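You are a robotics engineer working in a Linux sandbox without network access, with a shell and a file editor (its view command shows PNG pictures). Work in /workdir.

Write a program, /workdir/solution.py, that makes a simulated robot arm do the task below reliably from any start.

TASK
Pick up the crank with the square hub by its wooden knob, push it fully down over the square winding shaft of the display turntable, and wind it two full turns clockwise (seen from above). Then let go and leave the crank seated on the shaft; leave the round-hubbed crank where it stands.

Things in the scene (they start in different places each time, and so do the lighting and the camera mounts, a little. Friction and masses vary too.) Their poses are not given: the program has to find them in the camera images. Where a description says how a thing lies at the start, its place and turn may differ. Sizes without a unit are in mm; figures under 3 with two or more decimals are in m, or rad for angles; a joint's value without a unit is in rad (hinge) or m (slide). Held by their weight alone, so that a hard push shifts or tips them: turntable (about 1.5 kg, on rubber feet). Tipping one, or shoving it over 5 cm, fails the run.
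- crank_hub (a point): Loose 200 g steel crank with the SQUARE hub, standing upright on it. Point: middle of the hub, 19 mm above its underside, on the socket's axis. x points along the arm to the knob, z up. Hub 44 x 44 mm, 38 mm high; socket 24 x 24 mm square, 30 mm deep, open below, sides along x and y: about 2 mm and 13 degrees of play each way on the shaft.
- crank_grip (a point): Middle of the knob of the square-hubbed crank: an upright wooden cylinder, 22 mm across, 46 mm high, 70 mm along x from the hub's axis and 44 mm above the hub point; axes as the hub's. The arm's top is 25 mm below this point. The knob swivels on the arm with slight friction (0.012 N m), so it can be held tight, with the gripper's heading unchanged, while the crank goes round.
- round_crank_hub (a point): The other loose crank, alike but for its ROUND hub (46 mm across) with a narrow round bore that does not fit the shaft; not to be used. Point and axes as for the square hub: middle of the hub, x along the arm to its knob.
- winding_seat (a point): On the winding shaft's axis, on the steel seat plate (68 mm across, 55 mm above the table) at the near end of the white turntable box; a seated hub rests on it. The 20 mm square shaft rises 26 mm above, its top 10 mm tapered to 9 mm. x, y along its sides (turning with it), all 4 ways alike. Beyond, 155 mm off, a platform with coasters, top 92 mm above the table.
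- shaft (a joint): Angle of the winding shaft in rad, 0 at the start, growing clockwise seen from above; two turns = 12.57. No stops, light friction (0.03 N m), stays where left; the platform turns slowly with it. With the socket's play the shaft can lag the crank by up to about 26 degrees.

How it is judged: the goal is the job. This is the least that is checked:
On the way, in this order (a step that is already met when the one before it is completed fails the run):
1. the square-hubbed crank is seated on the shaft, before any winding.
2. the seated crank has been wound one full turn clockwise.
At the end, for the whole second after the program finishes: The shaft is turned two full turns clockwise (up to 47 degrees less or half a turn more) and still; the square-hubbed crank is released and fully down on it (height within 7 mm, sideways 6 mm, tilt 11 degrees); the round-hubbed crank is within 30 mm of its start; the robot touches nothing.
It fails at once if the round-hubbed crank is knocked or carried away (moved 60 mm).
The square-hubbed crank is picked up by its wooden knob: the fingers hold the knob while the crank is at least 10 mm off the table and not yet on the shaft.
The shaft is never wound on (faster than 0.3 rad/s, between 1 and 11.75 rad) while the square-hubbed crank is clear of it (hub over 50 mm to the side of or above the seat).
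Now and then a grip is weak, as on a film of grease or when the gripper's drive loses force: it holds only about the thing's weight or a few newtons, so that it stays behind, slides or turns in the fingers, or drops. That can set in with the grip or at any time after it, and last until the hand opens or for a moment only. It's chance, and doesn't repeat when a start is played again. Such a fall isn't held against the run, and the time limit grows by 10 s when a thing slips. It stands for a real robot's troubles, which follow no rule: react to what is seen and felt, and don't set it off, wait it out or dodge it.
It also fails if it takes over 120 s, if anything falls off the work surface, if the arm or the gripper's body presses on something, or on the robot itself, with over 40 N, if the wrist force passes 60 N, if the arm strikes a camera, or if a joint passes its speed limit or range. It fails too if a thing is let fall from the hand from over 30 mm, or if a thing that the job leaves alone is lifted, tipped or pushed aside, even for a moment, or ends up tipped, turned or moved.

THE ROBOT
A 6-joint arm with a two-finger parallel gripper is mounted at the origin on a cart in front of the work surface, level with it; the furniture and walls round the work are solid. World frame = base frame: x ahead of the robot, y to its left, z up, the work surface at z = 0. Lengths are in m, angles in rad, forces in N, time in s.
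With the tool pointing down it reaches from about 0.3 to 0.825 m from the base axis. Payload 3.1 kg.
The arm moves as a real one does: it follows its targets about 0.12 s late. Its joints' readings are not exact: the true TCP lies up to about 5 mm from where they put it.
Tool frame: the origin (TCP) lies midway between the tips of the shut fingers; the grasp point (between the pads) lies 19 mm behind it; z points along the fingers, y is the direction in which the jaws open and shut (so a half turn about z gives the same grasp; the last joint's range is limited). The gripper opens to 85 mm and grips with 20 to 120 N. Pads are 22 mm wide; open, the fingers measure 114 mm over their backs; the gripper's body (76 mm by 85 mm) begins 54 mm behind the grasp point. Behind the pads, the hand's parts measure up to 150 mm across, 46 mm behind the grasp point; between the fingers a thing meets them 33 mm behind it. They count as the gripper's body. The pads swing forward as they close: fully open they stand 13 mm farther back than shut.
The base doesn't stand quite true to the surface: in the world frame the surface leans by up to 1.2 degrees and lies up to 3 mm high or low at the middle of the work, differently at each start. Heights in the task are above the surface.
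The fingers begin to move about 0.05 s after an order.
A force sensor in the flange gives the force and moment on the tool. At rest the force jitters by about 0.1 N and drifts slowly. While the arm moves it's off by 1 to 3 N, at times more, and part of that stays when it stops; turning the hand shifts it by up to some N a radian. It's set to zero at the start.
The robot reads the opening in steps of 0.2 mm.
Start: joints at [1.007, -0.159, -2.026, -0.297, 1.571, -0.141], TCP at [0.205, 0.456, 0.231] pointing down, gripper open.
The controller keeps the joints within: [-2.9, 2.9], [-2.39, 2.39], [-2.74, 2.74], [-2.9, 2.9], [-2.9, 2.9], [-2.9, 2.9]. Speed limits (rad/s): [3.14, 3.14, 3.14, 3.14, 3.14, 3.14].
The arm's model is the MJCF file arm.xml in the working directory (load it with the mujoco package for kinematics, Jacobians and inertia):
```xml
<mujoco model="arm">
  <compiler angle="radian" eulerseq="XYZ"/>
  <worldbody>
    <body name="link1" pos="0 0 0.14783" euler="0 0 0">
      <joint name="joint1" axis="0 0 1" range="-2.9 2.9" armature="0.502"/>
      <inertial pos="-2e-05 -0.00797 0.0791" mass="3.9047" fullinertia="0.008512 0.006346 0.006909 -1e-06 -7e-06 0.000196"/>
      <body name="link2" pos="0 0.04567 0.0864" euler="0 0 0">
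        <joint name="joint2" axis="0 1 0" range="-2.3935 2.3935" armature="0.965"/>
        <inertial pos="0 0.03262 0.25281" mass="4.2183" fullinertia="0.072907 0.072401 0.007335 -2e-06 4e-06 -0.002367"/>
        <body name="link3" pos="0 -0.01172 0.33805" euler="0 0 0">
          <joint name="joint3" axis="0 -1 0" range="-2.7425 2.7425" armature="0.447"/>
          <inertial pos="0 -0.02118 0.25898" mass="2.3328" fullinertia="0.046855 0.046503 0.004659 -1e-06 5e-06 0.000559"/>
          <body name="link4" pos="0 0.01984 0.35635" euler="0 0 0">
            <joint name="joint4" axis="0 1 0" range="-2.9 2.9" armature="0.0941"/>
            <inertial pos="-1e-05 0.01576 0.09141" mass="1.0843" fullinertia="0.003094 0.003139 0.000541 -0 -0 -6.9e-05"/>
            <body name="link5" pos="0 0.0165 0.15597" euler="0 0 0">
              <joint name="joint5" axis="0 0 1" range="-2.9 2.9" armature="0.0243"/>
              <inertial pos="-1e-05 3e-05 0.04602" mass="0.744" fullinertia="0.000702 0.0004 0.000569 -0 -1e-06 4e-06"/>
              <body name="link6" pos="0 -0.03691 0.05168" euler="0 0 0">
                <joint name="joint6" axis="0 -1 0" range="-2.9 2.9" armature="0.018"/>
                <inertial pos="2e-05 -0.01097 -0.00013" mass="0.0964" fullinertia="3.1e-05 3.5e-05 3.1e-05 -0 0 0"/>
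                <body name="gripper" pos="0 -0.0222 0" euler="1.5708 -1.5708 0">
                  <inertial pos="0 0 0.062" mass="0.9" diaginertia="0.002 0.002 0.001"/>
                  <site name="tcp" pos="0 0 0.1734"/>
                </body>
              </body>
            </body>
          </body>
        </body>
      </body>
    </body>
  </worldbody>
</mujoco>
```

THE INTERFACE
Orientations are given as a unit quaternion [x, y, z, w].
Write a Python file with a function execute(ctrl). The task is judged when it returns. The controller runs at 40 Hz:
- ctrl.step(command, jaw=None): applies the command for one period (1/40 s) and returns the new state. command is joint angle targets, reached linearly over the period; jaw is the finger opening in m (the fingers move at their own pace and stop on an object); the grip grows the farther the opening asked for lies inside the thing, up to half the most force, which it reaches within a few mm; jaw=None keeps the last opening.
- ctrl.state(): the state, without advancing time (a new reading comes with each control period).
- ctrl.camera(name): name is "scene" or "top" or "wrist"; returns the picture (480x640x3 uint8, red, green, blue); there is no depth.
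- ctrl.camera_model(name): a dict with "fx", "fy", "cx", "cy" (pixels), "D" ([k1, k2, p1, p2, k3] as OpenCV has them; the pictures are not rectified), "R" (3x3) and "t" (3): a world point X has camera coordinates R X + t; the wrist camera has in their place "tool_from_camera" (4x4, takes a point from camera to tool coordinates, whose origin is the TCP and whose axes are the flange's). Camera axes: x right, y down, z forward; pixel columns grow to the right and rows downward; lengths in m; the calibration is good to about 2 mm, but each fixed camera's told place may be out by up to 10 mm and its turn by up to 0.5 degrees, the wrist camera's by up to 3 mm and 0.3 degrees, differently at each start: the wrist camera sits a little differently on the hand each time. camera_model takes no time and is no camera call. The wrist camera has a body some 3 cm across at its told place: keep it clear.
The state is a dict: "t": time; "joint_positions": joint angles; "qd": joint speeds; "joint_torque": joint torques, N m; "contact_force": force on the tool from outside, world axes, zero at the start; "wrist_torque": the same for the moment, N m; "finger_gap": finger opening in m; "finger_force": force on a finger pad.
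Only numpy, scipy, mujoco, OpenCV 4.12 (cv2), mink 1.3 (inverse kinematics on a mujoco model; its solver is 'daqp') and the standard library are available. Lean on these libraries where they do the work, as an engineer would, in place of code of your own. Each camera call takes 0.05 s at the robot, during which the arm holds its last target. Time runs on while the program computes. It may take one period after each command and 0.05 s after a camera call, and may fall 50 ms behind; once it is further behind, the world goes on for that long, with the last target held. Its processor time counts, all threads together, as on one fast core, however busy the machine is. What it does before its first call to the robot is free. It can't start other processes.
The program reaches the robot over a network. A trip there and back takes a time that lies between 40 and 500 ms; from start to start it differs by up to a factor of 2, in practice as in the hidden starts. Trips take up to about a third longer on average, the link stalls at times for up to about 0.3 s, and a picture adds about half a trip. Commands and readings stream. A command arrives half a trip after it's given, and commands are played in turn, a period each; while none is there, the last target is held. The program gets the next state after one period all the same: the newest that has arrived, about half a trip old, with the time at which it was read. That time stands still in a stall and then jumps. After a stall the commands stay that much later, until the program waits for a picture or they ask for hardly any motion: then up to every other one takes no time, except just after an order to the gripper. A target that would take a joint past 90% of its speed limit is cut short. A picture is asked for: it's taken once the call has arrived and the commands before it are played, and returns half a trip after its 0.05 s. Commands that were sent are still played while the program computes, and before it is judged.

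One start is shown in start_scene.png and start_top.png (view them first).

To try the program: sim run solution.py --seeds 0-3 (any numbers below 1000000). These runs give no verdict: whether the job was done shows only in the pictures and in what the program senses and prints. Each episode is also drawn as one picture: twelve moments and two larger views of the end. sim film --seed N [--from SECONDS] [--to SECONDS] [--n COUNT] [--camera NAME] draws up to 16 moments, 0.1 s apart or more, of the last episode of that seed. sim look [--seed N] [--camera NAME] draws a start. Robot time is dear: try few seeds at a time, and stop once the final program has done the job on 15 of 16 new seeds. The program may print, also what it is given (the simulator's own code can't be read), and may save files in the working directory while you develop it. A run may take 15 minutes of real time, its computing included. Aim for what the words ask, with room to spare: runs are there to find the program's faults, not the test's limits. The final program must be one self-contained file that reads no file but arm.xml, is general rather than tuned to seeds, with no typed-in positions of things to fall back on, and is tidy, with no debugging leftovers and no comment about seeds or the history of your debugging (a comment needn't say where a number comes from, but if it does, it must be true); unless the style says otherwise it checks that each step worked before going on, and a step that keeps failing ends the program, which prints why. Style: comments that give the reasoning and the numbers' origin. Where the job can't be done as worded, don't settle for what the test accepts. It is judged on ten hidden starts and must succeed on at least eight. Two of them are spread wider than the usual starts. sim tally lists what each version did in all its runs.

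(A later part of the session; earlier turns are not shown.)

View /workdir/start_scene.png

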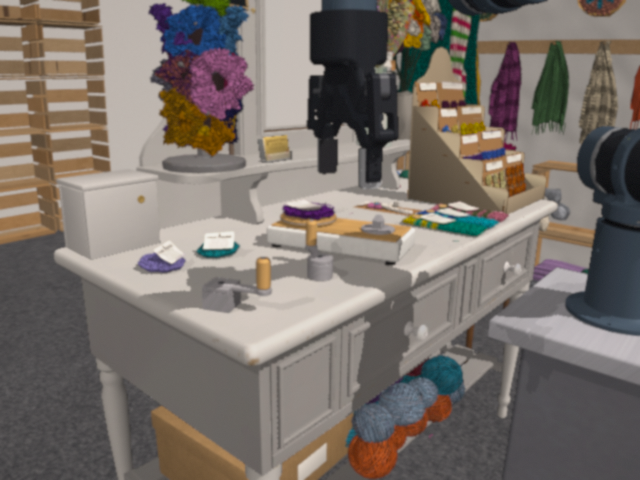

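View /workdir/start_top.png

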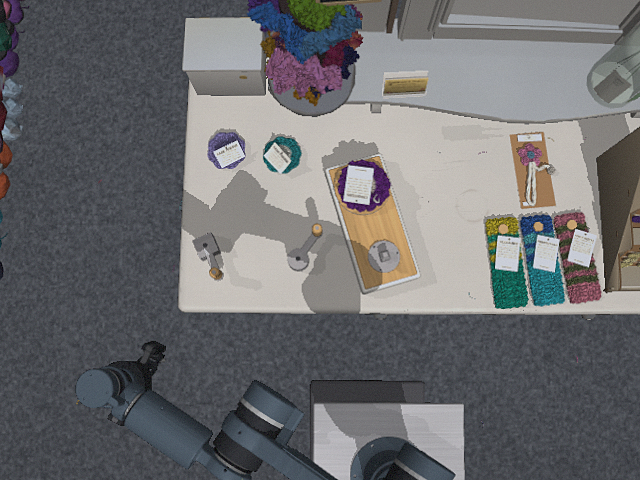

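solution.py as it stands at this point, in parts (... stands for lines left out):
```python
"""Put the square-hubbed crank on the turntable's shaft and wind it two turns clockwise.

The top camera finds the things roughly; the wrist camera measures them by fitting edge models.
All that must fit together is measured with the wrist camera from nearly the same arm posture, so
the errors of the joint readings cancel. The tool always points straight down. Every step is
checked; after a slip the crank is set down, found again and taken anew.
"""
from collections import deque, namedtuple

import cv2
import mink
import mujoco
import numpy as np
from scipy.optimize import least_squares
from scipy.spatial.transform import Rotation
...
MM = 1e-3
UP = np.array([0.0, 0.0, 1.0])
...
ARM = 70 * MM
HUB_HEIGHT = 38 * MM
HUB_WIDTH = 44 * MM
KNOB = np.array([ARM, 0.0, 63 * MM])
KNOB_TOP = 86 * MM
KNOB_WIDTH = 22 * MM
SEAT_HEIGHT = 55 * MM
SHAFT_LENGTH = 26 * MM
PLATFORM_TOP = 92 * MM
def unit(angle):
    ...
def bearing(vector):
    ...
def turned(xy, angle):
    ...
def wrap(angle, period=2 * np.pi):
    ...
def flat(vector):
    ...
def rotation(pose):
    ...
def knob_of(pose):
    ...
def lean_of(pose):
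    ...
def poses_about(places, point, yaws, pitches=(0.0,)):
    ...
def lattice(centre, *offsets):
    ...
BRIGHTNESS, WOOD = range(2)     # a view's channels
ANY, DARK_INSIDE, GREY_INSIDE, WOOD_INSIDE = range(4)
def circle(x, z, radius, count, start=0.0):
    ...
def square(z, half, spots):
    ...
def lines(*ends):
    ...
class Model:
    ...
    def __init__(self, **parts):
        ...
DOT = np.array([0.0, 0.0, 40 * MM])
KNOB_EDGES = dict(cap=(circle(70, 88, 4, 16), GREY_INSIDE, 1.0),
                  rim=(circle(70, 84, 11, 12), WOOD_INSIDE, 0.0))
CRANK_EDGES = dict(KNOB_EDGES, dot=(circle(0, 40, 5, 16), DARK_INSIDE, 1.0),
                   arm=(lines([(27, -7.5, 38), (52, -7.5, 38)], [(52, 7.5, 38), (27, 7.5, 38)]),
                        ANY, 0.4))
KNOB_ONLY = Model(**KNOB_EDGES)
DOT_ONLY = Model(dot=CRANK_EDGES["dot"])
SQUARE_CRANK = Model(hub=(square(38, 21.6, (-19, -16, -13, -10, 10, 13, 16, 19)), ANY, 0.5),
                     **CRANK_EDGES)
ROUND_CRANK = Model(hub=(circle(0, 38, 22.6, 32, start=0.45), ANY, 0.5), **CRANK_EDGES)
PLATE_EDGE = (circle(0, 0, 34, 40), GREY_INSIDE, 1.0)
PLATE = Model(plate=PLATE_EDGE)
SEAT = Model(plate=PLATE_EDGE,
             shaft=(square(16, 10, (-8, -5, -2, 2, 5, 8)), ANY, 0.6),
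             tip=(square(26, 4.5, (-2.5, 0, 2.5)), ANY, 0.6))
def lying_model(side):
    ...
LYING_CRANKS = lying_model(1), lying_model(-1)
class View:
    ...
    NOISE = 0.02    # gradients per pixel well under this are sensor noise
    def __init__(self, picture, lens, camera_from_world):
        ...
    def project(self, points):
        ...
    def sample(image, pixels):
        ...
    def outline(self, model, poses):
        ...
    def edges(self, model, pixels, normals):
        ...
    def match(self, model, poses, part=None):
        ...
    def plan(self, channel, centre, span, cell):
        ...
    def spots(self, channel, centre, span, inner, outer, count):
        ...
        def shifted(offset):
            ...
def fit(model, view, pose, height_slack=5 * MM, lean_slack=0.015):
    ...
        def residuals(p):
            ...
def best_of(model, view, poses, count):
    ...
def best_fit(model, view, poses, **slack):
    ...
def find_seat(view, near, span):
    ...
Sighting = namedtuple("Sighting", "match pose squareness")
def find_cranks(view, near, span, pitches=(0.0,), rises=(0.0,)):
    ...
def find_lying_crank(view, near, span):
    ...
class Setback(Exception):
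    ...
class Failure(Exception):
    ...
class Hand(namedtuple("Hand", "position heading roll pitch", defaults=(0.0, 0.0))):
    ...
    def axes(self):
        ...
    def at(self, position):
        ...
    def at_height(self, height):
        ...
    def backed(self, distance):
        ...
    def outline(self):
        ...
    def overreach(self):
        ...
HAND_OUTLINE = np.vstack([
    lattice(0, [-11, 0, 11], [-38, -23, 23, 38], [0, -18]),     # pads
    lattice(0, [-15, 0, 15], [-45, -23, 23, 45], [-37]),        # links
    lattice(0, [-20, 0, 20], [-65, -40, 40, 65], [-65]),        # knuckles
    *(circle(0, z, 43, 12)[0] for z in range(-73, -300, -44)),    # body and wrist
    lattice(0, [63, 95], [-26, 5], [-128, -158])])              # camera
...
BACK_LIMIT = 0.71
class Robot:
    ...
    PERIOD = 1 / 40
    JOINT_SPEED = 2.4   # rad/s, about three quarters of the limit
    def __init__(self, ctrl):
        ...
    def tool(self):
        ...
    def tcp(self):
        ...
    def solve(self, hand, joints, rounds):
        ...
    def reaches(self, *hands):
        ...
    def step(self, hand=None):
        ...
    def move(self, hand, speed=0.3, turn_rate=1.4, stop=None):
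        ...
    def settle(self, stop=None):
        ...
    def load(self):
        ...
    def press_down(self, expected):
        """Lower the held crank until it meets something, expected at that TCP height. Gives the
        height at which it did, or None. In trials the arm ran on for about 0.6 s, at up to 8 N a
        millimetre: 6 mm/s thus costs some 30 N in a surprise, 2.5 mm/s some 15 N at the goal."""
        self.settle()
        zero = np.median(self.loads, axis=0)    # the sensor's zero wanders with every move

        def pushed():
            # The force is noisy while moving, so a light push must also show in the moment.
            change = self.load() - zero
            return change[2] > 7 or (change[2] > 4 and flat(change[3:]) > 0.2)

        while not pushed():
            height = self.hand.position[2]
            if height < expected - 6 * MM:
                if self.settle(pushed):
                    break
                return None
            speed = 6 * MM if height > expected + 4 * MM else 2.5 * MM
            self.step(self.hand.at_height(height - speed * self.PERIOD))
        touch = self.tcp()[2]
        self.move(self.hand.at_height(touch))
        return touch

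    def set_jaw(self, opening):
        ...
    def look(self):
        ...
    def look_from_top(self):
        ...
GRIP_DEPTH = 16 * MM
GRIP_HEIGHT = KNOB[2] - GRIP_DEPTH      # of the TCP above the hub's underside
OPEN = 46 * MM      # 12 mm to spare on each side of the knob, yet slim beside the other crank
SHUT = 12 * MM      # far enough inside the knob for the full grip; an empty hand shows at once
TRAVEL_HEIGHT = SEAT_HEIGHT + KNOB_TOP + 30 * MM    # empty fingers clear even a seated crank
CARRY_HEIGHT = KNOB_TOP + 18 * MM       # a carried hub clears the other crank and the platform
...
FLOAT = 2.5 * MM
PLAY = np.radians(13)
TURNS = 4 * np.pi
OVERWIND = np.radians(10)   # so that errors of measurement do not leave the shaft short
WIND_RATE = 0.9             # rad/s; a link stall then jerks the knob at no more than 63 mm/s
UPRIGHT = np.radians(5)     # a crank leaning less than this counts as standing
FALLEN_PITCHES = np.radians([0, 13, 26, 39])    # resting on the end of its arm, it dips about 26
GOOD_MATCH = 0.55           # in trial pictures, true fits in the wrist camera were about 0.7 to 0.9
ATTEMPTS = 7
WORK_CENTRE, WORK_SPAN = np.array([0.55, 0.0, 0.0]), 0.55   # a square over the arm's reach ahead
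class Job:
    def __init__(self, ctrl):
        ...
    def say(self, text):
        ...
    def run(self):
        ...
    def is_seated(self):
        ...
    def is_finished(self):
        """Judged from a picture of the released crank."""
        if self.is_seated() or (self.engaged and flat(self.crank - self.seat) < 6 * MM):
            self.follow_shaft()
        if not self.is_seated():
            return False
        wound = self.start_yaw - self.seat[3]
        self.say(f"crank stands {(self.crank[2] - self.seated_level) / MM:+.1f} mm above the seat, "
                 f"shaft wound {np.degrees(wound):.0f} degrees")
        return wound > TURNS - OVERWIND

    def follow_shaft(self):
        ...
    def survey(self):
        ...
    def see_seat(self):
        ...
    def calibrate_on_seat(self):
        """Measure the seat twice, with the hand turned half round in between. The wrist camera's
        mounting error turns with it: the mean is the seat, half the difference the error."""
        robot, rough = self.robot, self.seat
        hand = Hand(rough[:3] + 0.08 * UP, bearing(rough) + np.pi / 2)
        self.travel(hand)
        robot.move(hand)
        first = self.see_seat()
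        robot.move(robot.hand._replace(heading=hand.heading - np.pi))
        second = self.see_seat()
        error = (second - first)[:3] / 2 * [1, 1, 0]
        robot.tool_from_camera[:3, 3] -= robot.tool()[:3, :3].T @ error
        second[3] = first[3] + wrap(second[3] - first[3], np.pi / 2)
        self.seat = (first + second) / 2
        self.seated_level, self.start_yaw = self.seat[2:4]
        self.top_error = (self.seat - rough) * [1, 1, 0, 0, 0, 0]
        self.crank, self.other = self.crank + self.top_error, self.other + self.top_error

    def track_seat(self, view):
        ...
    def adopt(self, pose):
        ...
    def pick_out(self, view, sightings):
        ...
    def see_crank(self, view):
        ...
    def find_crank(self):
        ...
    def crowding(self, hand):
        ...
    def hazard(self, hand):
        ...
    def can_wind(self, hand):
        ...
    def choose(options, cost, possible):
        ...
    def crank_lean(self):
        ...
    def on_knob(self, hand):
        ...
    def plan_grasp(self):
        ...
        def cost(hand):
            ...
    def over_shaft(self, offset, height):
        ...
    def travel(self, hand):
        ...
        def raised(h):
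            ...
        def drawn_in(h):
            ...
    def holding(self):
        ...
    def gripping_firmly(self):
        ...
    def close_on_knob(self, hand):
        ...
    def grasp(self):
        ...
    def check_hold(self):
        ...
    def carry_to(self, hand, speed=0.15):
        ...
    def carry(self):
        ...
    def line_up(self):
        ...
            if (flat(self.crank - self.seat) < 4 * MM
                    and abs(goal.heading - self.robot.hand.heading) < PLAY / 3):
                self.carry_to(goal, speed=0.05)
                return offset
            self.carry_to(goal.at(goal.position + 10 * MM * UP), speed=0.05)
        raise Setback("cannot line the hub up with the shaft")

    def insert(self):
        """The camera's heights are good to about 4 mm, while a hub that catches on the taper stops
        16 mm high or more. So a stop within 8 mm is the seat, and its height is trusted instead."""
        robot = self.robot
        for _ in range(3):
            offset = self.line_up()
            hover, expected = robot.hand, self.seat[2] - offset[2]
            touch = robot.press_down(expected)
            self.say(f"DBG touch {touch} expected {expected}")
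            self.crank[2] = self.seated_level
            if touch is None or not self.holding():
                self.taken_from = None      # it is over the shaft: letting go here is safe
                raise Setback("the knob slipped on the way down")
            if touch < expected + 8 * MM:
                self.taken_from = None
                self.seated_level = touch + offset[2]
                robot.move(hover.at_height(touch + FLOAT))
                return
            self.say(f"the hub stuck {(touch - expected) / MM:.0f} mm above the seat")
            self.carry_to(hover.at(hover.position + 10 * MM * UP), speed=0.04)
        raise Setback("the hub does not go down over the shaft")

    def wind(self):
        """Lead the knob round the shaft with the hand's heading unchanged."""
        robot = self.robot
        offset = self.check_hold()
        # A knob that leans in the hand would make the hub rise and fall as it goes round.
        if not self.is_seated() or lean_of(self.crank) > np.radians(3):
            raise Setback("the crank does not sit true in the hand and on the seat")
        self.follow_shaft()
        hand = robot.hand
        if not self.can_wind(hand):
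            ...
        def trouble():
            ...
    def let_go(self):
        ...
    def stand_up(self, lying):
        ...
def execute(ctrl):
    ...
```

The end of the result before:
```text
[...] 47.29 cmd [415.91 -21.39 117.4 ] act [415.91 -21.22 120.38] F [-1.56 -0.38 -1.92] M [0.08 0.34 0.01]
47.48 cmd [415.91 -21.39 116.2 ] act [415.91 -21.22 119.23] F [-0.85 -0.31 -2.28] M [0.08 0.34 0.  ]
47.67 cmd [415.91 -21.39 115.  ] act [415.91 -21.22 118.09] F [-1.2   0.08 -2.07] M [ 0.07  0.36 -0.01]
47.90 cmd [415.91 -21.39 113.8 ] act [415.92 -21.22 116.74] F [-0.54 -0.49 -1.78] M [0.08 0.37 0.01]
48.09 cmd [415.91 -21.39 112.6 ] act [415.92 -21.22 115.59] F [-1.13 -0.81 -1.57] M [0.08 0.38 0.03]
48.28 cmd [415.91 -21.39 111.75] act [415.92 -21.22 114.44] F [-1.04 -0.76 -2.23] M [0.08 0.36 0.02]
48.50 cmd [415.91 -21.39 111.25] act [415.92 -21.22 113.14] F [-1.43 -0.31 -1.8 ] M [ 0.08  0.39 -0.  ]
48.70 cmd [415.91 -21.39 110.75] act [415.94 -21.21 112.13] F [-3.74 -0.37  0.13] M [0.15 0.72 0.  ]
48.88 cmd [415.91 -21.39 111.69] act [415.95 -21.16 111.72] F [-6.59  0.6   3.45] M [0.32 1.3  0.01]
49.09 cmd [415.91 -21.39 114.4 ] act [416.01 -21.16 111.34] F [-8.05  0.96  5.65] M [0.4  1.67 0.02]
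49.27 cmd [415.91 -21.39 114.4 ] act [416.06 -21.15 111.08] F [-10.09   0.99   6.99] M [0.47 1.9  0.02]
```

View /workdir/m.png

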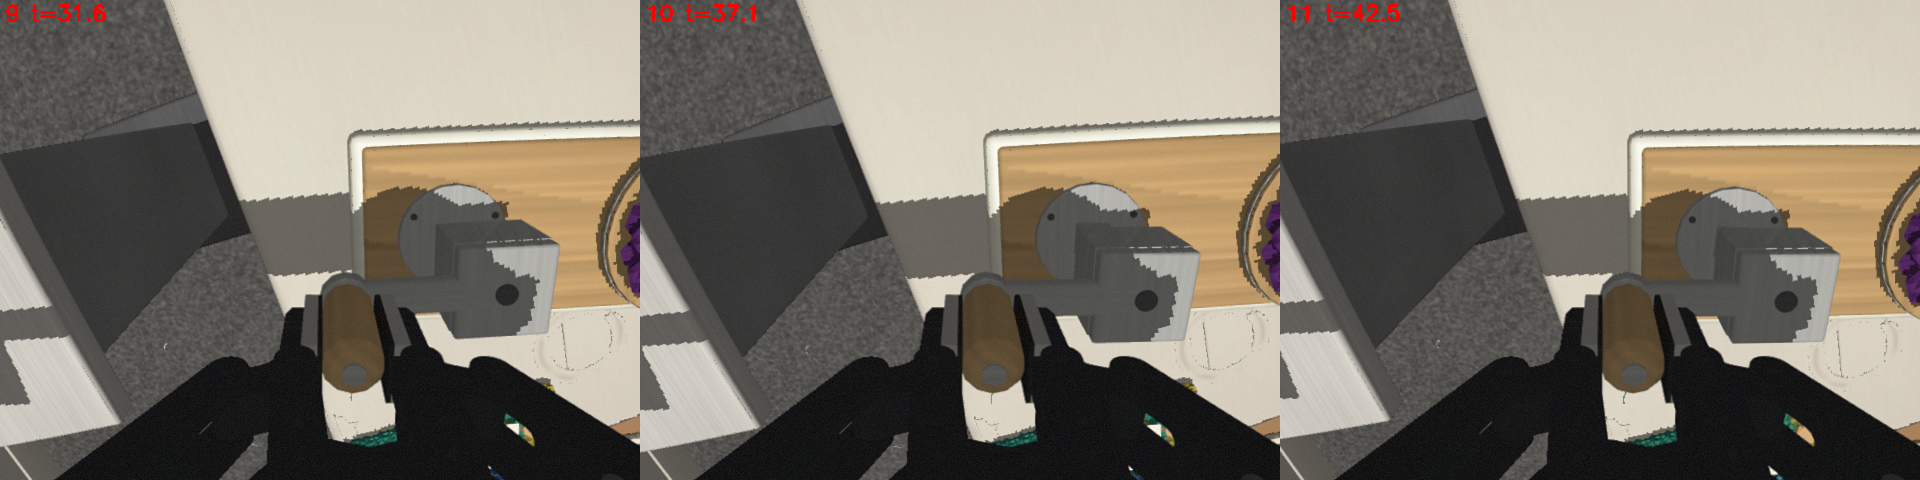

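```bash
cd /workdir; python - <<'E'
def rep(a,b):
    global s
    assert s.count(a)==1,a
    s=s.replace(a,b)
def between(a,b,new):
    global s
    i=s.index(a);j=s.index(b,i);s=s[:i]+new+s[j:]
s=open('dev/robot.py').read()
rep('''Gives the
        height at which it did, or None. In trials the arm ran on for about 0.6 s, at up to 8 N a
        millimetre: 6 mm/s thus costs some 30 N in a surprise, 2.5 mm/s some 15 N at the goal."""''','''Gives the
        height at which it did (or None) and the force felt. In trials the arm ran on for about
        0.6 s, at up to 8 N a millimetre: 6 mm/s thus costs some 30 N in a surprise, and 2.5 mm/s
        some 15 N at the goal."""''')
rep('''                    break
                return None
''','''                    break
                return None, np.zeros(3)
''')
rep('''        touch = self.tcp()[2]
        self.move(self.hand.at_height(touch))
        return touch
''','''        touch, force = self.tcp()[2], (self.load() - zero)[:3]
        self.move(self.hand.at_height(touch))
        return touch, force
''')
between("    def insert(self)","    def wind",'''    def insert(self):
        """The camera's heights are good to about 4 mm, while a hub that catches on the taper stops
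        16 mm high or more. So a stop within 8 mm is the seat, and its height is trusted instead.
        On the taper, the side force points toward the shaft's middle and the hand gives way."""
        robot = self.robot
        for _ in range(2):
            offset = self.line_up()
            hover, expected = robot.hand, self.seat[2] - offset[2]
            self.crank[2] = self.seated_level
            for _ in range(4):
                touch, force = robot.press_down(expected)
                self.say(f"DBG touch {touch} expected {expected} {force}")
                if touch is None or not self.holding():
                    self.taken_from = None      # it is over the shaft: letting go here is safe
                    raise Setback("the knob slipped on the way down")
                if touch < expected + 8 * MM:
                    self.taken_from = None
                    self.seated_level = touch + offset[2]
                    robot.move(robot.hand.at_height(touch + FLOAT))
                    return
                self.say(f"the hub caught {(touch - expected) / MM:.0f} mm above the seat")
                relief = 1.5 * MM * (unit(bearing(force)) * (flat(force) > 1) + UP)
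                robot.move(robot.hand.at(robot.hand.position + relief))
            self.carry_to(hover.at(hover.position + 10 * MM * UP), speed=0.04)
        raise Setback("the hub does not go down over the shaft")

''')
open('dev/robot.py','w').write(s)
open('dev/head.py','w').write('''"""Put the square-hubbed crank on the turntable's shaft and wind it two turns clockwise.

The top camera finds the things roughly; the wrist camera measures them by fitting edge models.
Hub and seat are measured from nearly the same arm posture, so the errors of the joint readings
cancel. The crank is lifted by its knob, lined up over the shaft, pressed down until the seat is
felt, and led round with the hand's heading unchanged. Every step is checked; after a slip the
crank is set down, found again and taken anew.
"""
''')
E
cat > dev/mk.sh <<'E'
cat dev/head.py dev/vision.py dev/robot.py > dev/verbose.py; grep -v DBG dev/verbose.py > solution.py
cat dev/verbose.py dev/rec.py > dev/recorded.py
for k in lift drop weak shaft wind; do (cat dev/recorded.py; echo "KIND='$k'"; cat dev/fault.py) > dev/f_$k.py; done
E
sh dev/mk.sh; awk 'length>100{print FILENAME":"FNR": "$0}' solution.py; wc -l solution.py; sed -n 1,290p solution.py
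```

```bash
cd /workdir; sleep 2; sim run dev/recorded.py --seeds 18,12 | grep -v 'DBG \(top\|plate\)'
```

```text
solution.py:730:         things += [(middle, 0.06, SEAT_HEIGHT) for middle in np.linspace(self.seat[:3], platform, 4)]
solution.py:778:         hands = [self.on_knob(Hand(None, heading, *turned(self.crank_lean(), -heading) + [0, pitch]))
1042 solution.py
"""Put the square-hubbed crank on the turntable's shaft and wind it two turns clockwise.

The top camera finds the things roughly; the wrist camera measures them by fitting edge models.
Hub and seat are measured from nearly the same arm posture, so the errors of the joint readings
cancel. The crank is lifted by its knob, lined up over the shaft, pressed down until the seat is
felt, and led round with the hand's heading unchanged. Every step is checked; after a slip the
crank is set down, found again and taken anew.
"""
from collections import deque, namedtuple

import cv2
import mink
import mujoco
import numpy as np
from scipy.optimize import least_squares
from scipy.spatial.transform import Rotation

cv2.setNumThreads(1)
MM = 1e-3
UP = np.array([0.0, 0.0, 1.0])

# Sizes from the task description. A crank's frame has its origin in the middle of the hub's
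# underside, so that a seated crank has the position of the seat.
ARM = 70 * MM
HUB_HEIGHT = 38 * MM
HUB_WIDTH = 44 * MM
KNOB = np.array([ARM, 0.0, 63 * MM])
KNOB_TOP = 86 * MM
KNOB_WIDTH = 22 * MM
SEAT_HEIGHT = 55 * MM
SHAFT_LENGTH = 26 * MM
PLATFORM_TOP = 92 * MM


def unit(angle):
    return np.array([np.cos(angle), np.sin(angle), 0.0])


def bearing(vector):
    return np.arctan2(vector[1], vector[0])


def turned(xy, angle):
    return (xy[0] * unit(angle) + xy[1] * unit(angle + np.pi / 2))[:2]


def wrap(angle, period=2 * np.pi):
    return (angle + period / 2) % period - period / 2


def flat(vector):
    """Length of the horizontal part."""
    return np.linalg.norm(np.asarray(vector)[..., :2], axis=-1)


def rotation(pose):
    """A thing's pose is (x, y, z, yaw, lean about x, lean about y); rows may hold many."""
    turn, lean = np.zeros((2,) + pose.shape[:-1] + (3,))
    turn[..., 2], lean[..., :2] = pose[..., 3], pose[..., 4:]
    return (Rotation.from_rotvec(lean) * Rotation.from_rotvec(turn)).as_matrix()


def knob_of(pose):
    return pose[..., :3] + rotation(pose) @ KNOB


def lean_of(pose):
    return np.linalg.norm(pose[4:])


def poses_about(places, point, yaws, pitches=(0.0,)):
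    """All poses that put the thing's own point at one of the places, with one of the yaws, and
    with its x axis dipping by one of the pitches."""
    turns = np.array([[0, 0, 0, yaw, *(pitch * unit(yaw + np.pi / 2))[:2]]
                      for yaw in yaws for pitch in pitches])
    turns[:, :3] = -rotation(turns) @ point
    return (np.pad(places, [(0, 0), (0, 3)])[:, None] + turns).reshape(-1, 6)


def lattice(centre, *offsets):
    """The centre plus every combination of the x, y and z offsets, which are in mm."""
    return centre + np.stack(np.meshgrid(*offsets), -1).reshape(-1, 3) * MM


# ---------------------------------------------------------------------------- edge models

BRIGHTNESS, WOOD = range(2)     # a view's channels
ANY, DARK_INSIDE, GREY_INSIDE, WOOD_INSIDE = range(4)


def circle(x, z, radius, count, start=0.0):
    """Points and tangents, anticlockwise from above; arguments in mm."""
    angles = np.linspace(start, 2 * np.pi - start, count, endpoint=start > 0)
    return (np.array([(radius * unit(a) + [x, 0, z]) * MM for a in angles]),
            np.array([unit(a + np.pi / 2) for a in angles]))


def square(z, half, spots):
    """Points at the given places along each of the four sides, and tangents; in mm."""
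    sides = [(unit(a), unit(a + np.pi / 2), s) for a in np.arange(4) * np.pi / 2 for s in spots]
    return (np.array([(half * out + s * along + z * UP) * MM for out, along, s in sides]),
            np.array([along for _, along, _ in sides]))


def lines(*ends):
    """Six points on each line between two ends, and tangents; in mm."""
    along = [np.subtract(b, a) / np.linalg.norm(np.subtract(b, a)) for a, b in ends]
    return np.vstack([np.linspace(a, b, 6) for a, b in ends]) * MM, np.repeat(along, 6, axis=0)


class Model:
    """A thing's edges seen from above, as parts: name=((points, tangents), kind, weight)."""

    def __init__(self, **parts):
        edges, kinds, weights = zip(*parts.values())
        counts = [len(points) for points, _ in edges]
        self.points, self.tangents = (np.vstack(rows) for rows in zip(*edges))
        self.part = np.repeat(list(parts), counts)
        self.kind = np.repeat(kinds, counts)
        self.weight = np.repeat(weights, counts)


# The dark dot on the hub (10 mm), the steel cap on the knob (8 mm), the arm's width (15 mm) and
# the bevels were measured in wrist pictures. Dot and cap are symmetric, so blur does not shift
# them: they weigh most in a fit. The knob's rim helps to find a crank, but the fingers hide it.
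DOT = np.array([0.0, 0.0, 40 * MM])
KNOB_EDGES = dict(cap=(circle(70, 88, 4, 16), GREY_INSIDE, 1.0),
                  rim=(circle(70, 84, 11, 12), WOOD_INSIDE, 0.0))
CRANK_EDGES = dict(KNOB_EDGES, dot=(circle(0, 40, 5, 16), DARK_INSIDE, 1.0),
                   arm=(lines([(27, -7.5, 38), (52, -7.5, 38)], [(52, 7.5, 38), (27, 7.5, 38)]),
                        ANY, 0.4))
KNOB_ONLY = Model(**KNOB_EDGES)
DOT_ONLY = Model(dot=CRANK_EDGES["dot"])
SQUARE_CRANK = Model(hub=(square(38, 21.6, (-19, -16, -13, -10, 10, 13, 16, 19)), ANY, 0.5),
                     **CRANK_EDGES)
ROUND_CRANK = Model(hub=(circle(0, 38, 22.6, 32, start=0.45), ANY, 0.5), **CRANK_EDGES)
PLATE_EDGE = (circle(0, 0, 34, 40), GREY_INSIDE, 1.0)
PLATE = Model(plate=PLATE_EDGE)
SEAT = Model(plate=PLATE_EDGE,
             shaft=(square(16, 10, (-8, -5, -2, 2, 5, 8)), ANY, 0.6),
             tip=(square(26, 4.5, (-2.5, 0, 2.5)), ANY, 0.6))


def lying_model(side):
    """The crank on its side: origin in the knob's middle, x toward the knob's free end, z up, and
    the hub toward +y or -y."""
    knob = lines([(-19, -11, 0), (18, -11, 0)], [(23, -7, 0), (23, 7, 0)],
                 [(18, 11, 0), (-19, 11, 0)])
    arm = lines(*[[(x, 16 * side, 7), (x, 44 * side, 7)] for x in (-25, -33)])
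    hub = lines(*[[(x, 52 * side, 22), (x, 88 * side, 22)] for x in (-25, -63)],
                *[[(-29, y * side, 22), (-59, y * side, 22)] for y in (48, 92)])
    return Model(knob=(knob, WOOD_INSIDE, 1.0), arm=(arm, ANY, 0.5), hub=(hub, ANY, 0.5))


LYING_CRANKS = lying_model(1), lying_model(-1)


# ---------------------------------------------------------------------------------- vision

class View:
    """A picture and its camera, reduced to two channels in which shadows do little harm: log
    brightness (an edge has the same step in light and shade) and 'wood', the red-blue balance."""

    NOISE = 0.02    # gradients per pixel well under this are sensor noise

    def __init__(self, picture, lens, camera_from_world):
        self.lens, self.camera_from_world = lens, camera_from_world
        self.eye = np.linalg.inv(camera_from_world)[:3, 3]
        rgb = cv2.GaussianBlur(picture.astype(np.float32), (0, 0), 0.7) + 8
        total = rgb[..., 0] + rgb[..., 1] + rgb[..., 2]
        wood = 3 * np.maximum((rgb[..., 0] - rgb[..., 2]) / total, -0.05)
        self.channels = cv2.merge([np.log(total), wood])
        self.gradient = cv2.merge([cv2.Sobel(self.channels, -1, dx, 1 - dx, scale=1 / 8)
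                                   for dx in (1, 0)])

    def project(self, points):
        """As cv2.projectPoints, whose unwanted Jacobians make it too slow for searching."""
        local = points @ self.camera_from_world[:3, :3].T + self.camera_from_world[:3, 3]
        x, y = (np.clip(local[..., i] / local[..., 2], -1.2, 1.2) for i in (0, 1))
        k1, k2, p1, p2, k3 = self.lens["D"]
        r2 = x * x + y * y
        radial = 1 + r2 * (k1 + r2 * (k2 + r2 * k3))
        u = x * radial + 2 * p1 * x * y + p2 * (r2 + 2 * x * x)
        v = y * radial + 2 * p2 * x * y + p1 * (r2 + 2 * y * y)
        return np.stack([self.lens["fx"] * u + self.lens["cx"],
                         self.lens["fy"] * v + self.lens["cy"]], -1)

    @staticmethod
    def sample(image, pixels):
        return cv2.remap(image, pixels.astype(np.float32), None, cv2.INTER_LINEAR)

    def outline(self, model, poses):
        """Pixels and outward normals of the model's edge points, a row for each pose."""
        turned = rotation(poses).transpose(0, 2, 1)
        points = model.points @ turned + poses[:, None, :3]
        pixels = self.project(points)
        along = self.project(points + model.tangents @ turned * MM) - pixels
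        along /= np.linalg.norm(along, axis=-1, keepdims=True) + 1e-9
        return pixels, np.stack([-along[..., 1], along[..., 0]], -1)

    def edges(self, model, pixels, normals):
        """At each point, the strength of the expected kind of edge, and how well the gradient's
        direction agrees with it (-1 to 1; about 0 both on blank and on textured ground)."""
        gradient = self.sample(self.gradient, pixels)
        gx, gy = gradient[..., :2], gradient[..., 2:]
        across = gx * normals[..., :1] + gy * normals[..., 1:]
        power = gx * gx + gy * gy
        across2, power2 = (across ** 2).sum(-1), power.sum(-1)
        signed = np.choose(model.kind, [0, across[..., 0], across[..., 1], -across[..., 1]])
        own = np.where(model.kind == DARK_INSIDE, power[..., 0], power[..., 1])
        unsigned = model.kind == ANY
        return (np.where(unsigned, np.sqrt(across2), signed),
                np.where(unsigned, (2 * across2 - power2) / (power2 + self.NOISE ** 2),
                         signed / np.sqrt(own + self.NOISE ** 2)))

    def match(self, model, poses, part=None):
        """Mean agreement of the model, or of one part, for each pose."""
        agreement = self.edges(model, *self.outline(model, np.atleast_2d(poses)))[1]
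        return agreement[:, slice(None) if part is None else model.part == part].mean(1)

    def plan(self, channel, centre, span, cell):
        """A level square of points round the centre, and the channel as seen at each."""
        steps = np.arange(-span, span, cell)
        grid = centre + np.stack(np.broadcast_arrays(steps[:, None], steps, 0.0), -1)
        return grid, self.sample(self.channels, self.project(grid))[..., channel]

    def spots(self, channel, centre, span, inner, outer, count):
        """The best places within span of the centre, at its height, where the channel is lower
        on a ring of radius inner than on one of radius outer, in nearly every direction."""
        cell = (outer - inner) / 5
        grid, plan = self.plan(channel, centre, span, cell)

        def shifted(offset):
            return np.roll(plan, np.rint(offset[:2] / cell).astype(int), (0, 1))

        rises = np.sort([shifted(outer * unit(a)) - shifted(inner * unit(a))
                         for a in np.arange(8) * np.pi / 4], axis=0)
        response = cv2.GaussianBlur(rises[1] + rises[2], (0, 0), 0.8)
        response[(flat(grid) > 0.85) | (flat(grid) < 0.25)] = 0     # out of the arm's reach
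        peaks = (response == cv2.dilate(response, np.ones((7, 7)))) 
        return grid[peaks][np.argsort(-response[peaks])[:count]]


def fit(model, view, pose, height_slack=5 * MM, lean_slack=0.015):
    """Pull the model onto the nearest edges. Height and lean show only weakly from above, so
    they are tied to the first guess with the given standard deviations."""
    guess, slack = pose, np.array([0.05, 0.05, height_slack, 1.0, lean_slack, lean_slack])
    for reach in (4.0, 2.5, 1.5):   # pixels searched to either side
        offsets = np.arange(-reach, reach + 0.01, 0.25)[:, None]
        pixels, normals = view.outline(model, pose[None])
        strength, agreement = view.edges(model, pixels + offsets[..., None] * normals, normals)
        best = (strength * np.exp(-0.5 * (offsets / reach) ** 2)).argmax(0)
        trust = np.maximum(agreement[best, np.arange(len(best))], 0) ** 2 * model.weight
        edges = pixels[0] + offsets[best] * normals[0]

        def residuals(p):
            shown = view.project(model.points @ rotation(p).T + p[:3])
            misses = ((shown - edges) * normals[0]).sum(1) * trust
            return np.r_[0.6 * np.arctan(misses / 0.6), (p - guess) / slack]    # caps outliers

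        pose = least_squares(residuals, pose, method="lm", x_scale=[MM] * 3 + [0.02] * 3,
                             max_nfev=40).x
    return pose


def best_of(model, view, poses, count):
    batches = np.array_split(poses, 1 + len(poses) // 2000)     # cv2.remap limits the rows
    return poses[np.argsort(-np.concatenate([view.match(model, b) for b in batches]))[:count]]


def best_fit(model, view, poses, **slack):
    """(match, pose) for the best of the guesses, once fitted."""
    fitted = [fit(model, view, pose, **slack) for pose in best_of(model, view, poses, 2)]
    return max(((view.match(model, pose)[0], pose) for pose in fitted), key=lambda f: f[0])


def find_seat(view, near, span):
    """(match, pose) of the seat, which is a grey disc in the turntable's wooden deck."""
    spots = view.spots(WOOD, near, span, 28 * MM, 40 * MM, 6)
    return best_fit(SEAT, view, poses_about(spots, np.zeros(3), np.radians(range(0, 90, 6))))


Sighting = namedtuple("Sighting", "match pose squareness")


def find_cranks(view, near, span, pitches=(0.0,), rises=(0.0,)):
    """Sightings of cranks on ground at the height of near, or higher by one of the rises, best
    first. Each dark dot is tried as a hub, with the knob in every direction. Squareness is
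    negative for a round hub."""
    shapes = SQUARE_CRANK, ROUND_CRANK
```

```text
seed 18: ran (50.27 s, 2.01 s of it while the program computed)
  peaks (forces smoothed over 0.04 s; joint_speed as a share of its limit): {'wrist_N': 15.09, 'joint_speed': 0.69}
  printed:
      4.3 s  DBG seat 0.69 [ 0.4811 -0.0416  0.0583  1.2948 -0.0032 -0.0077]
      7.5 s  DBG seat 0.75 [ 0.4831 -0.0399  0.0599  1.3449 -0.0028 -0.0014]
     10.7 s  DBG crank [(0.82, array([ 0.4181,  0.1912,  0.0065,  2.1734, -0.0009, -0.0058]), 0.45)]
     12.4 s  DBG crank [(0.82, array([ 0.416 ,  0.1932,  0.0063,  2.1725,  0.0032, -0.003 ]), 0.44)]
     15.1 s  DBG grasped 0.020305 59 [0.3762 0.2508 0.0533 0.5823 0.     0.    ] crowd 0.0000
     16.6 s  DBG hold 0.79 [0.4177 0.1943 0.02   2.203  0.0052 0.0004] knob-mid [ 0.3162 -0.2005 -0.8656] ff 59
     20.2 s  DBG hold 0.78 [ 0.4817 -0.0411  0.104   2.8883  0.0049  0.0046] knob-mid [ 0.3076  0.1673 -0.754 ] ff 59
     26.8 s  DBG touch 0.1105407117525262 expected 0.10726039751029079 [-4.574   0.8081  4.1786]
     27.7 s  DBG hold 0.79 [ 0.482  -0.0407  0.0647  2.8786  0.006   0.0042] knob-mid [0.2928 1.2776 0.6318] ff 59
     27.7 s  crank seated; winding
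     48.5 s  DBG crank [(0.82, array([ 0.483 , -0.0417,  0.0644,  2.47  ,  0.0007, -0.0054]), 0.47)]
     48.5 s  crank stands +2.0 mm above the seat, shaft wound 731 degrees
     48.5 s  done
    data/r_8557388.pkl
seed 12: ran (49.06 s, 2.42 s of it while the program computed)
  peaks (forces smoothed over 0.04 s; joint_speed as a share of its limit): {'wrist_N': 7.29, 'joint_speed': 0.7}
  printed:
      3.8 s  DBG seat 0.96 [ 0.4355  0.0453  0.0595  1.3633  0.0002 -0.0082]
      6.8 s  DBG seat 0.93 [ 0.4395  0.0426  0.0598  1.3722 -0.0101 -0.0135]
      9.2 s  DBG crank [(0.8, array([ 0.5963,  0.3074,  0.0071,  2.8248, -0.0006, -0.0035]), 0.34)]
     10.9 s  DBG crank [(0.81, array([ 0.5937,  0.3105,  0.0068,  2.8318,  0.0036, -0.0028]), 0.39)]
     13.3 s  DBG grasped 0.020305 59 [ 0.5269  0.3316  0.0537 -1.5438  0.      0.    ] crowd 0.0028
     14.7 s  DBG hold 0.81 [0.5928 0.3123 0.0196 2.844  0.01   0.0041] knob-mid [-0.6034  0.586  -1.5199] ff 59
     18.5 s  DBG hold 0.86 [0.4377 0.0445 0.1045 2.9514 0.0088 0.0065] knob-mid [-0.6807  0.3267 -1.136 ] ff 59
     25.4 s  DBG touch 0.1107253445425341 expected 0.10833404255669678 [-3.5946  0.2404  4.1104]
     26.2 s  DBG hold 0.91 [0.4368 0.0434 0.0633 2.9452 0.0068 0.0021] knob-mid [-0.6875  0.2945 -0.945 ] ff 59
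     26.2 s  crank seated; winding
     47.2 s  DBG crank [(0.88, array([ 0.4373,  0.0455,  0.0635,  2.5379,  0.001 , -0.01  ]), 0.5)]
     47.2 s  crank stands +1.4 mm above the seat, shaft wound 730 degrees
     47.2 s  done
    data/r_6982513.pkl
seed 12 drawn, picture: /workdir/pics/film_22_12.png
seed 18 drawn, picture: /workdir/pics/film_22_18.png
2 run
```

```bash
cd /workdir; python - <<'E'
def rep(a,b):
    global s
    assert s.count(a)==1,a
    s=s.replace(a,b)
s=open('dev/vision.py').read()
rep("peaks = (response == cv2.dilate(response, np.ones((7, 7)))) \n","peaks = response == cv2.dilate(response, np.ones((7, 7)))\n")
rep('''        turned = rotation(poses).transpose(0, 2, 1)
        points = model.points @ turned + poses[:, None, :3]''','''        axes = rotation(poses).transpose(0, 2, 1)
        points = model.points @ axes + poses[:, None, :3]''')
rep("model.tangents @ turned * MM","model.tangents @ axes * MM")
rep("from collections import deque","\nfrom collections import deque")
open('dev/vision.py','w').write(s)
s=open('dev/robot.py').read()
rep("return wound > TURNS - OVERWIND","return wound >= TURNS")
rep('''        second[3] = first[3] + wrap(second[3] - first[3], np.pi / 2)
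        self.seat = (first + second) / 2
''','''        self.seat = (first + second) / 2
        # In deep shadow the shaft's edges are faint: take the median of the three yaws seen.
        yaws = np.array([first[3], second[3], rough[3]])
        self.seat[3] = second[3] + np.median(wrap(yaws - second[3], np.pi / 2))
''')
rep('''        things += [(middle, 0.06, SEAT_HEIGHT) for middle in np.linspace(self.seat[:3], platform, 4)]''','''        things += [(p, 0.06, SEAT_HEIGHT) for p in np.linspace(self.seat[:3], platform, 4)]''')
rep('''        hands = [self.on_knob(Hand(None, heading, *turned(self.crank_lean(), -heading) + [0, pitch]))
                 for heading in headings for pitch in np.radians([0, 20, -20])]''','''        hands = [self.on_knob(Hand(None, h, *turned(self.crank_lean(), -h) + [0, pitch]))
                 for h in headings for pitch in np.radians([0, 20, -20])]''')
rep('''f"crank stands {(self.crank[2] - self.seated_level) / MM:+.1f} mm above the seat, "''','''f"crank released, {(self.crank[2] - self.seated_level) / MM:+.1f} mm from seated, "''')
open('dev/robot.py','w').write(s)
E
sh dev/mk.sh
(cat dev/recorded.py; cat <<'E'
_lu=Job.line_up; N=[0]
def lu(s):
    N[0]+=1
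    if N[0]==1: raise Setback('FAULT forced put-back')
    o=_lu(s)
    if N[0]==2: print('FAULT 5 mm off'); s.robot.move(s.robot.hand.at(s.robot.hand.position+.005*unit(s.crank[3])))
    return o
Job.line_up=lu
E
) > dev/f_back.py
(cat dev/recorded.py; cat <<'E'
_c=Job.carry; N=[0]
def c(s):
    N[0]+=1
    if N[0]>1: return _c(s)
    r=s.robot; z=s.crank[2]; r.move(r.hand.at_height(z+.07))
    ro,pi=turned(.45*unit(s.crank[3]+np.pi/2),-r.hand.heading)
    h=r.hand._replace(roll=ro,pitch=pi); r.move(h); r.move(h.at_height(z+.028),.04); r.settle(); r.set_jaw(.032); r.move(r.hand.backed(.06),.05); s.taken_from=None
    raise Setback('FAULT left leaning')
Job.carry=c
E
) > dev/f_lean.py
F='DBG \(top\|seat\|plate\)'; sim run dev/f_back.py --seeds 22 | grep -v "$F"; sim run dev/f_lean.py --seeds 24 | grep -v "$F"
```

```text
seed 22: ran (82.68 s, 2.98 s of it while the program computed)
  peaks (forces smoothed over 0.04 s; joint_speed as a share of its limit): {'wrist_N': 8.02, 'joint_speed': 0.7}
  printed:
     10.7 s  DBG crank [(0.82, array([ 0.4489,  0.2511, -0.0032,  5.343 , -0.0005,  0.0013]), 0.43)]
     12.5 s  DBG crank [(0.86, array([ 0.4475,  0.2523, -0.0011,  5.3533, -0.0068, -0.0025]), 0.42)]
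     15.0 s  DBG grasped 0.020615 59 [0.4892 0.1966 0.0464 0.6029 0.     0.    ] crowd 0.0000
     16.5 s  DBG hold 0.82 [ 0.4486  0.2525  0.0138  5.3405 -0.0151  0.0004] knob-mid [0.6895 0.1647 0.9111] ff 59
     20.1 s  setback: FAULT forced put-back
     36.8 s  DBG crank [(0.84, array([ 0.4507,  0.2542, -0.0016,  5.3202, -0.0027, -0.0011]), 0.38)]
     38.5 s  DBG crank [(0.84, array([ 0.4494,  0.2537, -0.0017,  5.3236, -0.007 ,  0.0002]), 0.37)]
     41.1 s  DBG grasped 0.020615 59 [0.4896 0.1968 0.0457 0.6066 0.     0.    ] crowd 0.0000
     42.6 s  DBG hold 0.80 [ 0.4509  0.2533  0.0137  5.3123 -0.0161 -0.0003] knob-mid [0.7718 0.1658 1.4831] ff 59
     47.0 s  DBG hold 0.89 [ 0.4369 -0.0981  0.104   4.7858 -0.0121  0.0069] knob-mid [ 0.7997 -0.1644  1.4451] ff 59
    FAULT 5 mm off
     52.0 s  DBG touch 0.1171636456436854 expected 0.10181200912896658 [-0.5126  4.6048  4.4671]
     52.0 s  the hub caught 15 mm above the seat
     54.1 s  DBG touch 0.11783045825594685 expected 0.10181200912896658 [-0.7722  1.4401  4.0933]
     54.1 s  the hub caught 16 mm above the seat
     59.1 s  DBG touch 0.10314143547702884 expected 0.10181200912896658 [-0.6923  0.3767  4.1304]
     59.9 s  DBG hold 0.87 [ 0.4369 -0.1009  0.0577  4.7682 -0.0067  0.0084] knob-mid [ 1.1507 -0.346   1.9718] ff 59
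     59.9 s  crank seated; winding
     80.7 s  DBG crank [(0.93, array([ 0.4358, -0.101 ,  0.0558,  4.399 , -0.0056,  0.0035]), 0.51)]
     80.7 s  crank released, -1.0 mm from seated, shaft wound 730 degrees
     80.7 s  done
    data/r_7605329.pkl
seed 22 drawn, picture: /workdir/pics/film_23_22.png
1 run
seed 24: ran (61.65 s, 2.84 s of it while the program computed)
  peaks (forces smoothed over 0.04 s; joint_speed as a share of its limit): {'wrist_N': 6.79, 'joint_speed': 0.7}
  printed:
      9.8 s  DBG crank [(0.87, array([ 0.5553,  0.3069,  0.0013,  1.2332,  0.0083, -0.0063]), 0.4)]
     11.4 s  DBG crank [(0.79, array([ 0.5549,  0.3087,  0.0038,  1.2262,  0.0167, -0.0133]), 0.3)]
     13.8 s  DBG grasped 0.020615 59 [ 0.5777  0.3735  0.0522 -0.3277  0.      0.    ] crowd 0.0000
     18.0 s  setback: FAULT left leaning
     21.6 s  DBG crank [(0.85, array([ 0.5509,  0.2895,  0.0024,  1.239 ,  0.0132, -0.0101]), 0.39)]
     23.3 s  DBG crank [(0.81, array([ 0.5497,  0.2905,  0.0023,  1.2414,  0.0102, -0.011 ]), 0.36)]
     25.8 s  DBG grasped 0.020615 59 [ 0.5716  0.3561  0.0502 -0.3456  0.      0.    ] crowd 0.0000
     27.2 s  DBG hold 0.80 [ 0.5497  0.2902  0.0189  1.239   0.0156 -0.0064] knob-mid [ 0.6289 -0.6002  2.9262] ff 59
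     30.7 s  DBG hold 0.85 [ 0.4985  0.012   0.1042  1.5634  0.0186 -0.0037] knob-mid [ 0.742  -0.3379  2.8826] ff 59
     38.4 s  DBG touch 0.10023015513306294 expected 0.09937846451632316 [-0.3077  1.5649  4.0913]
     39.2 s  DBG hold 0.86 [ 0.4989  0.0114  0.0564  1.5684  0.0131 -0.0021] knob-mid [1.779  0.1059 4.3861] ff 58
     39.2 s  crank seated; winding
     60.0 s  DBG crank [(0.89, array([ 0.4975,  0.012 ,  0.0526,  1.1741,  0.0112, -0.0113]), 0.54)]
     60.0 s  crank released, -2.3 mm from seated, shaft wound 729 degrees
     60.0 s  done
    data/r_8245663.pkl
seed 24 drawn, picture: /workdir/pics/film_24_24.png
1 run
```

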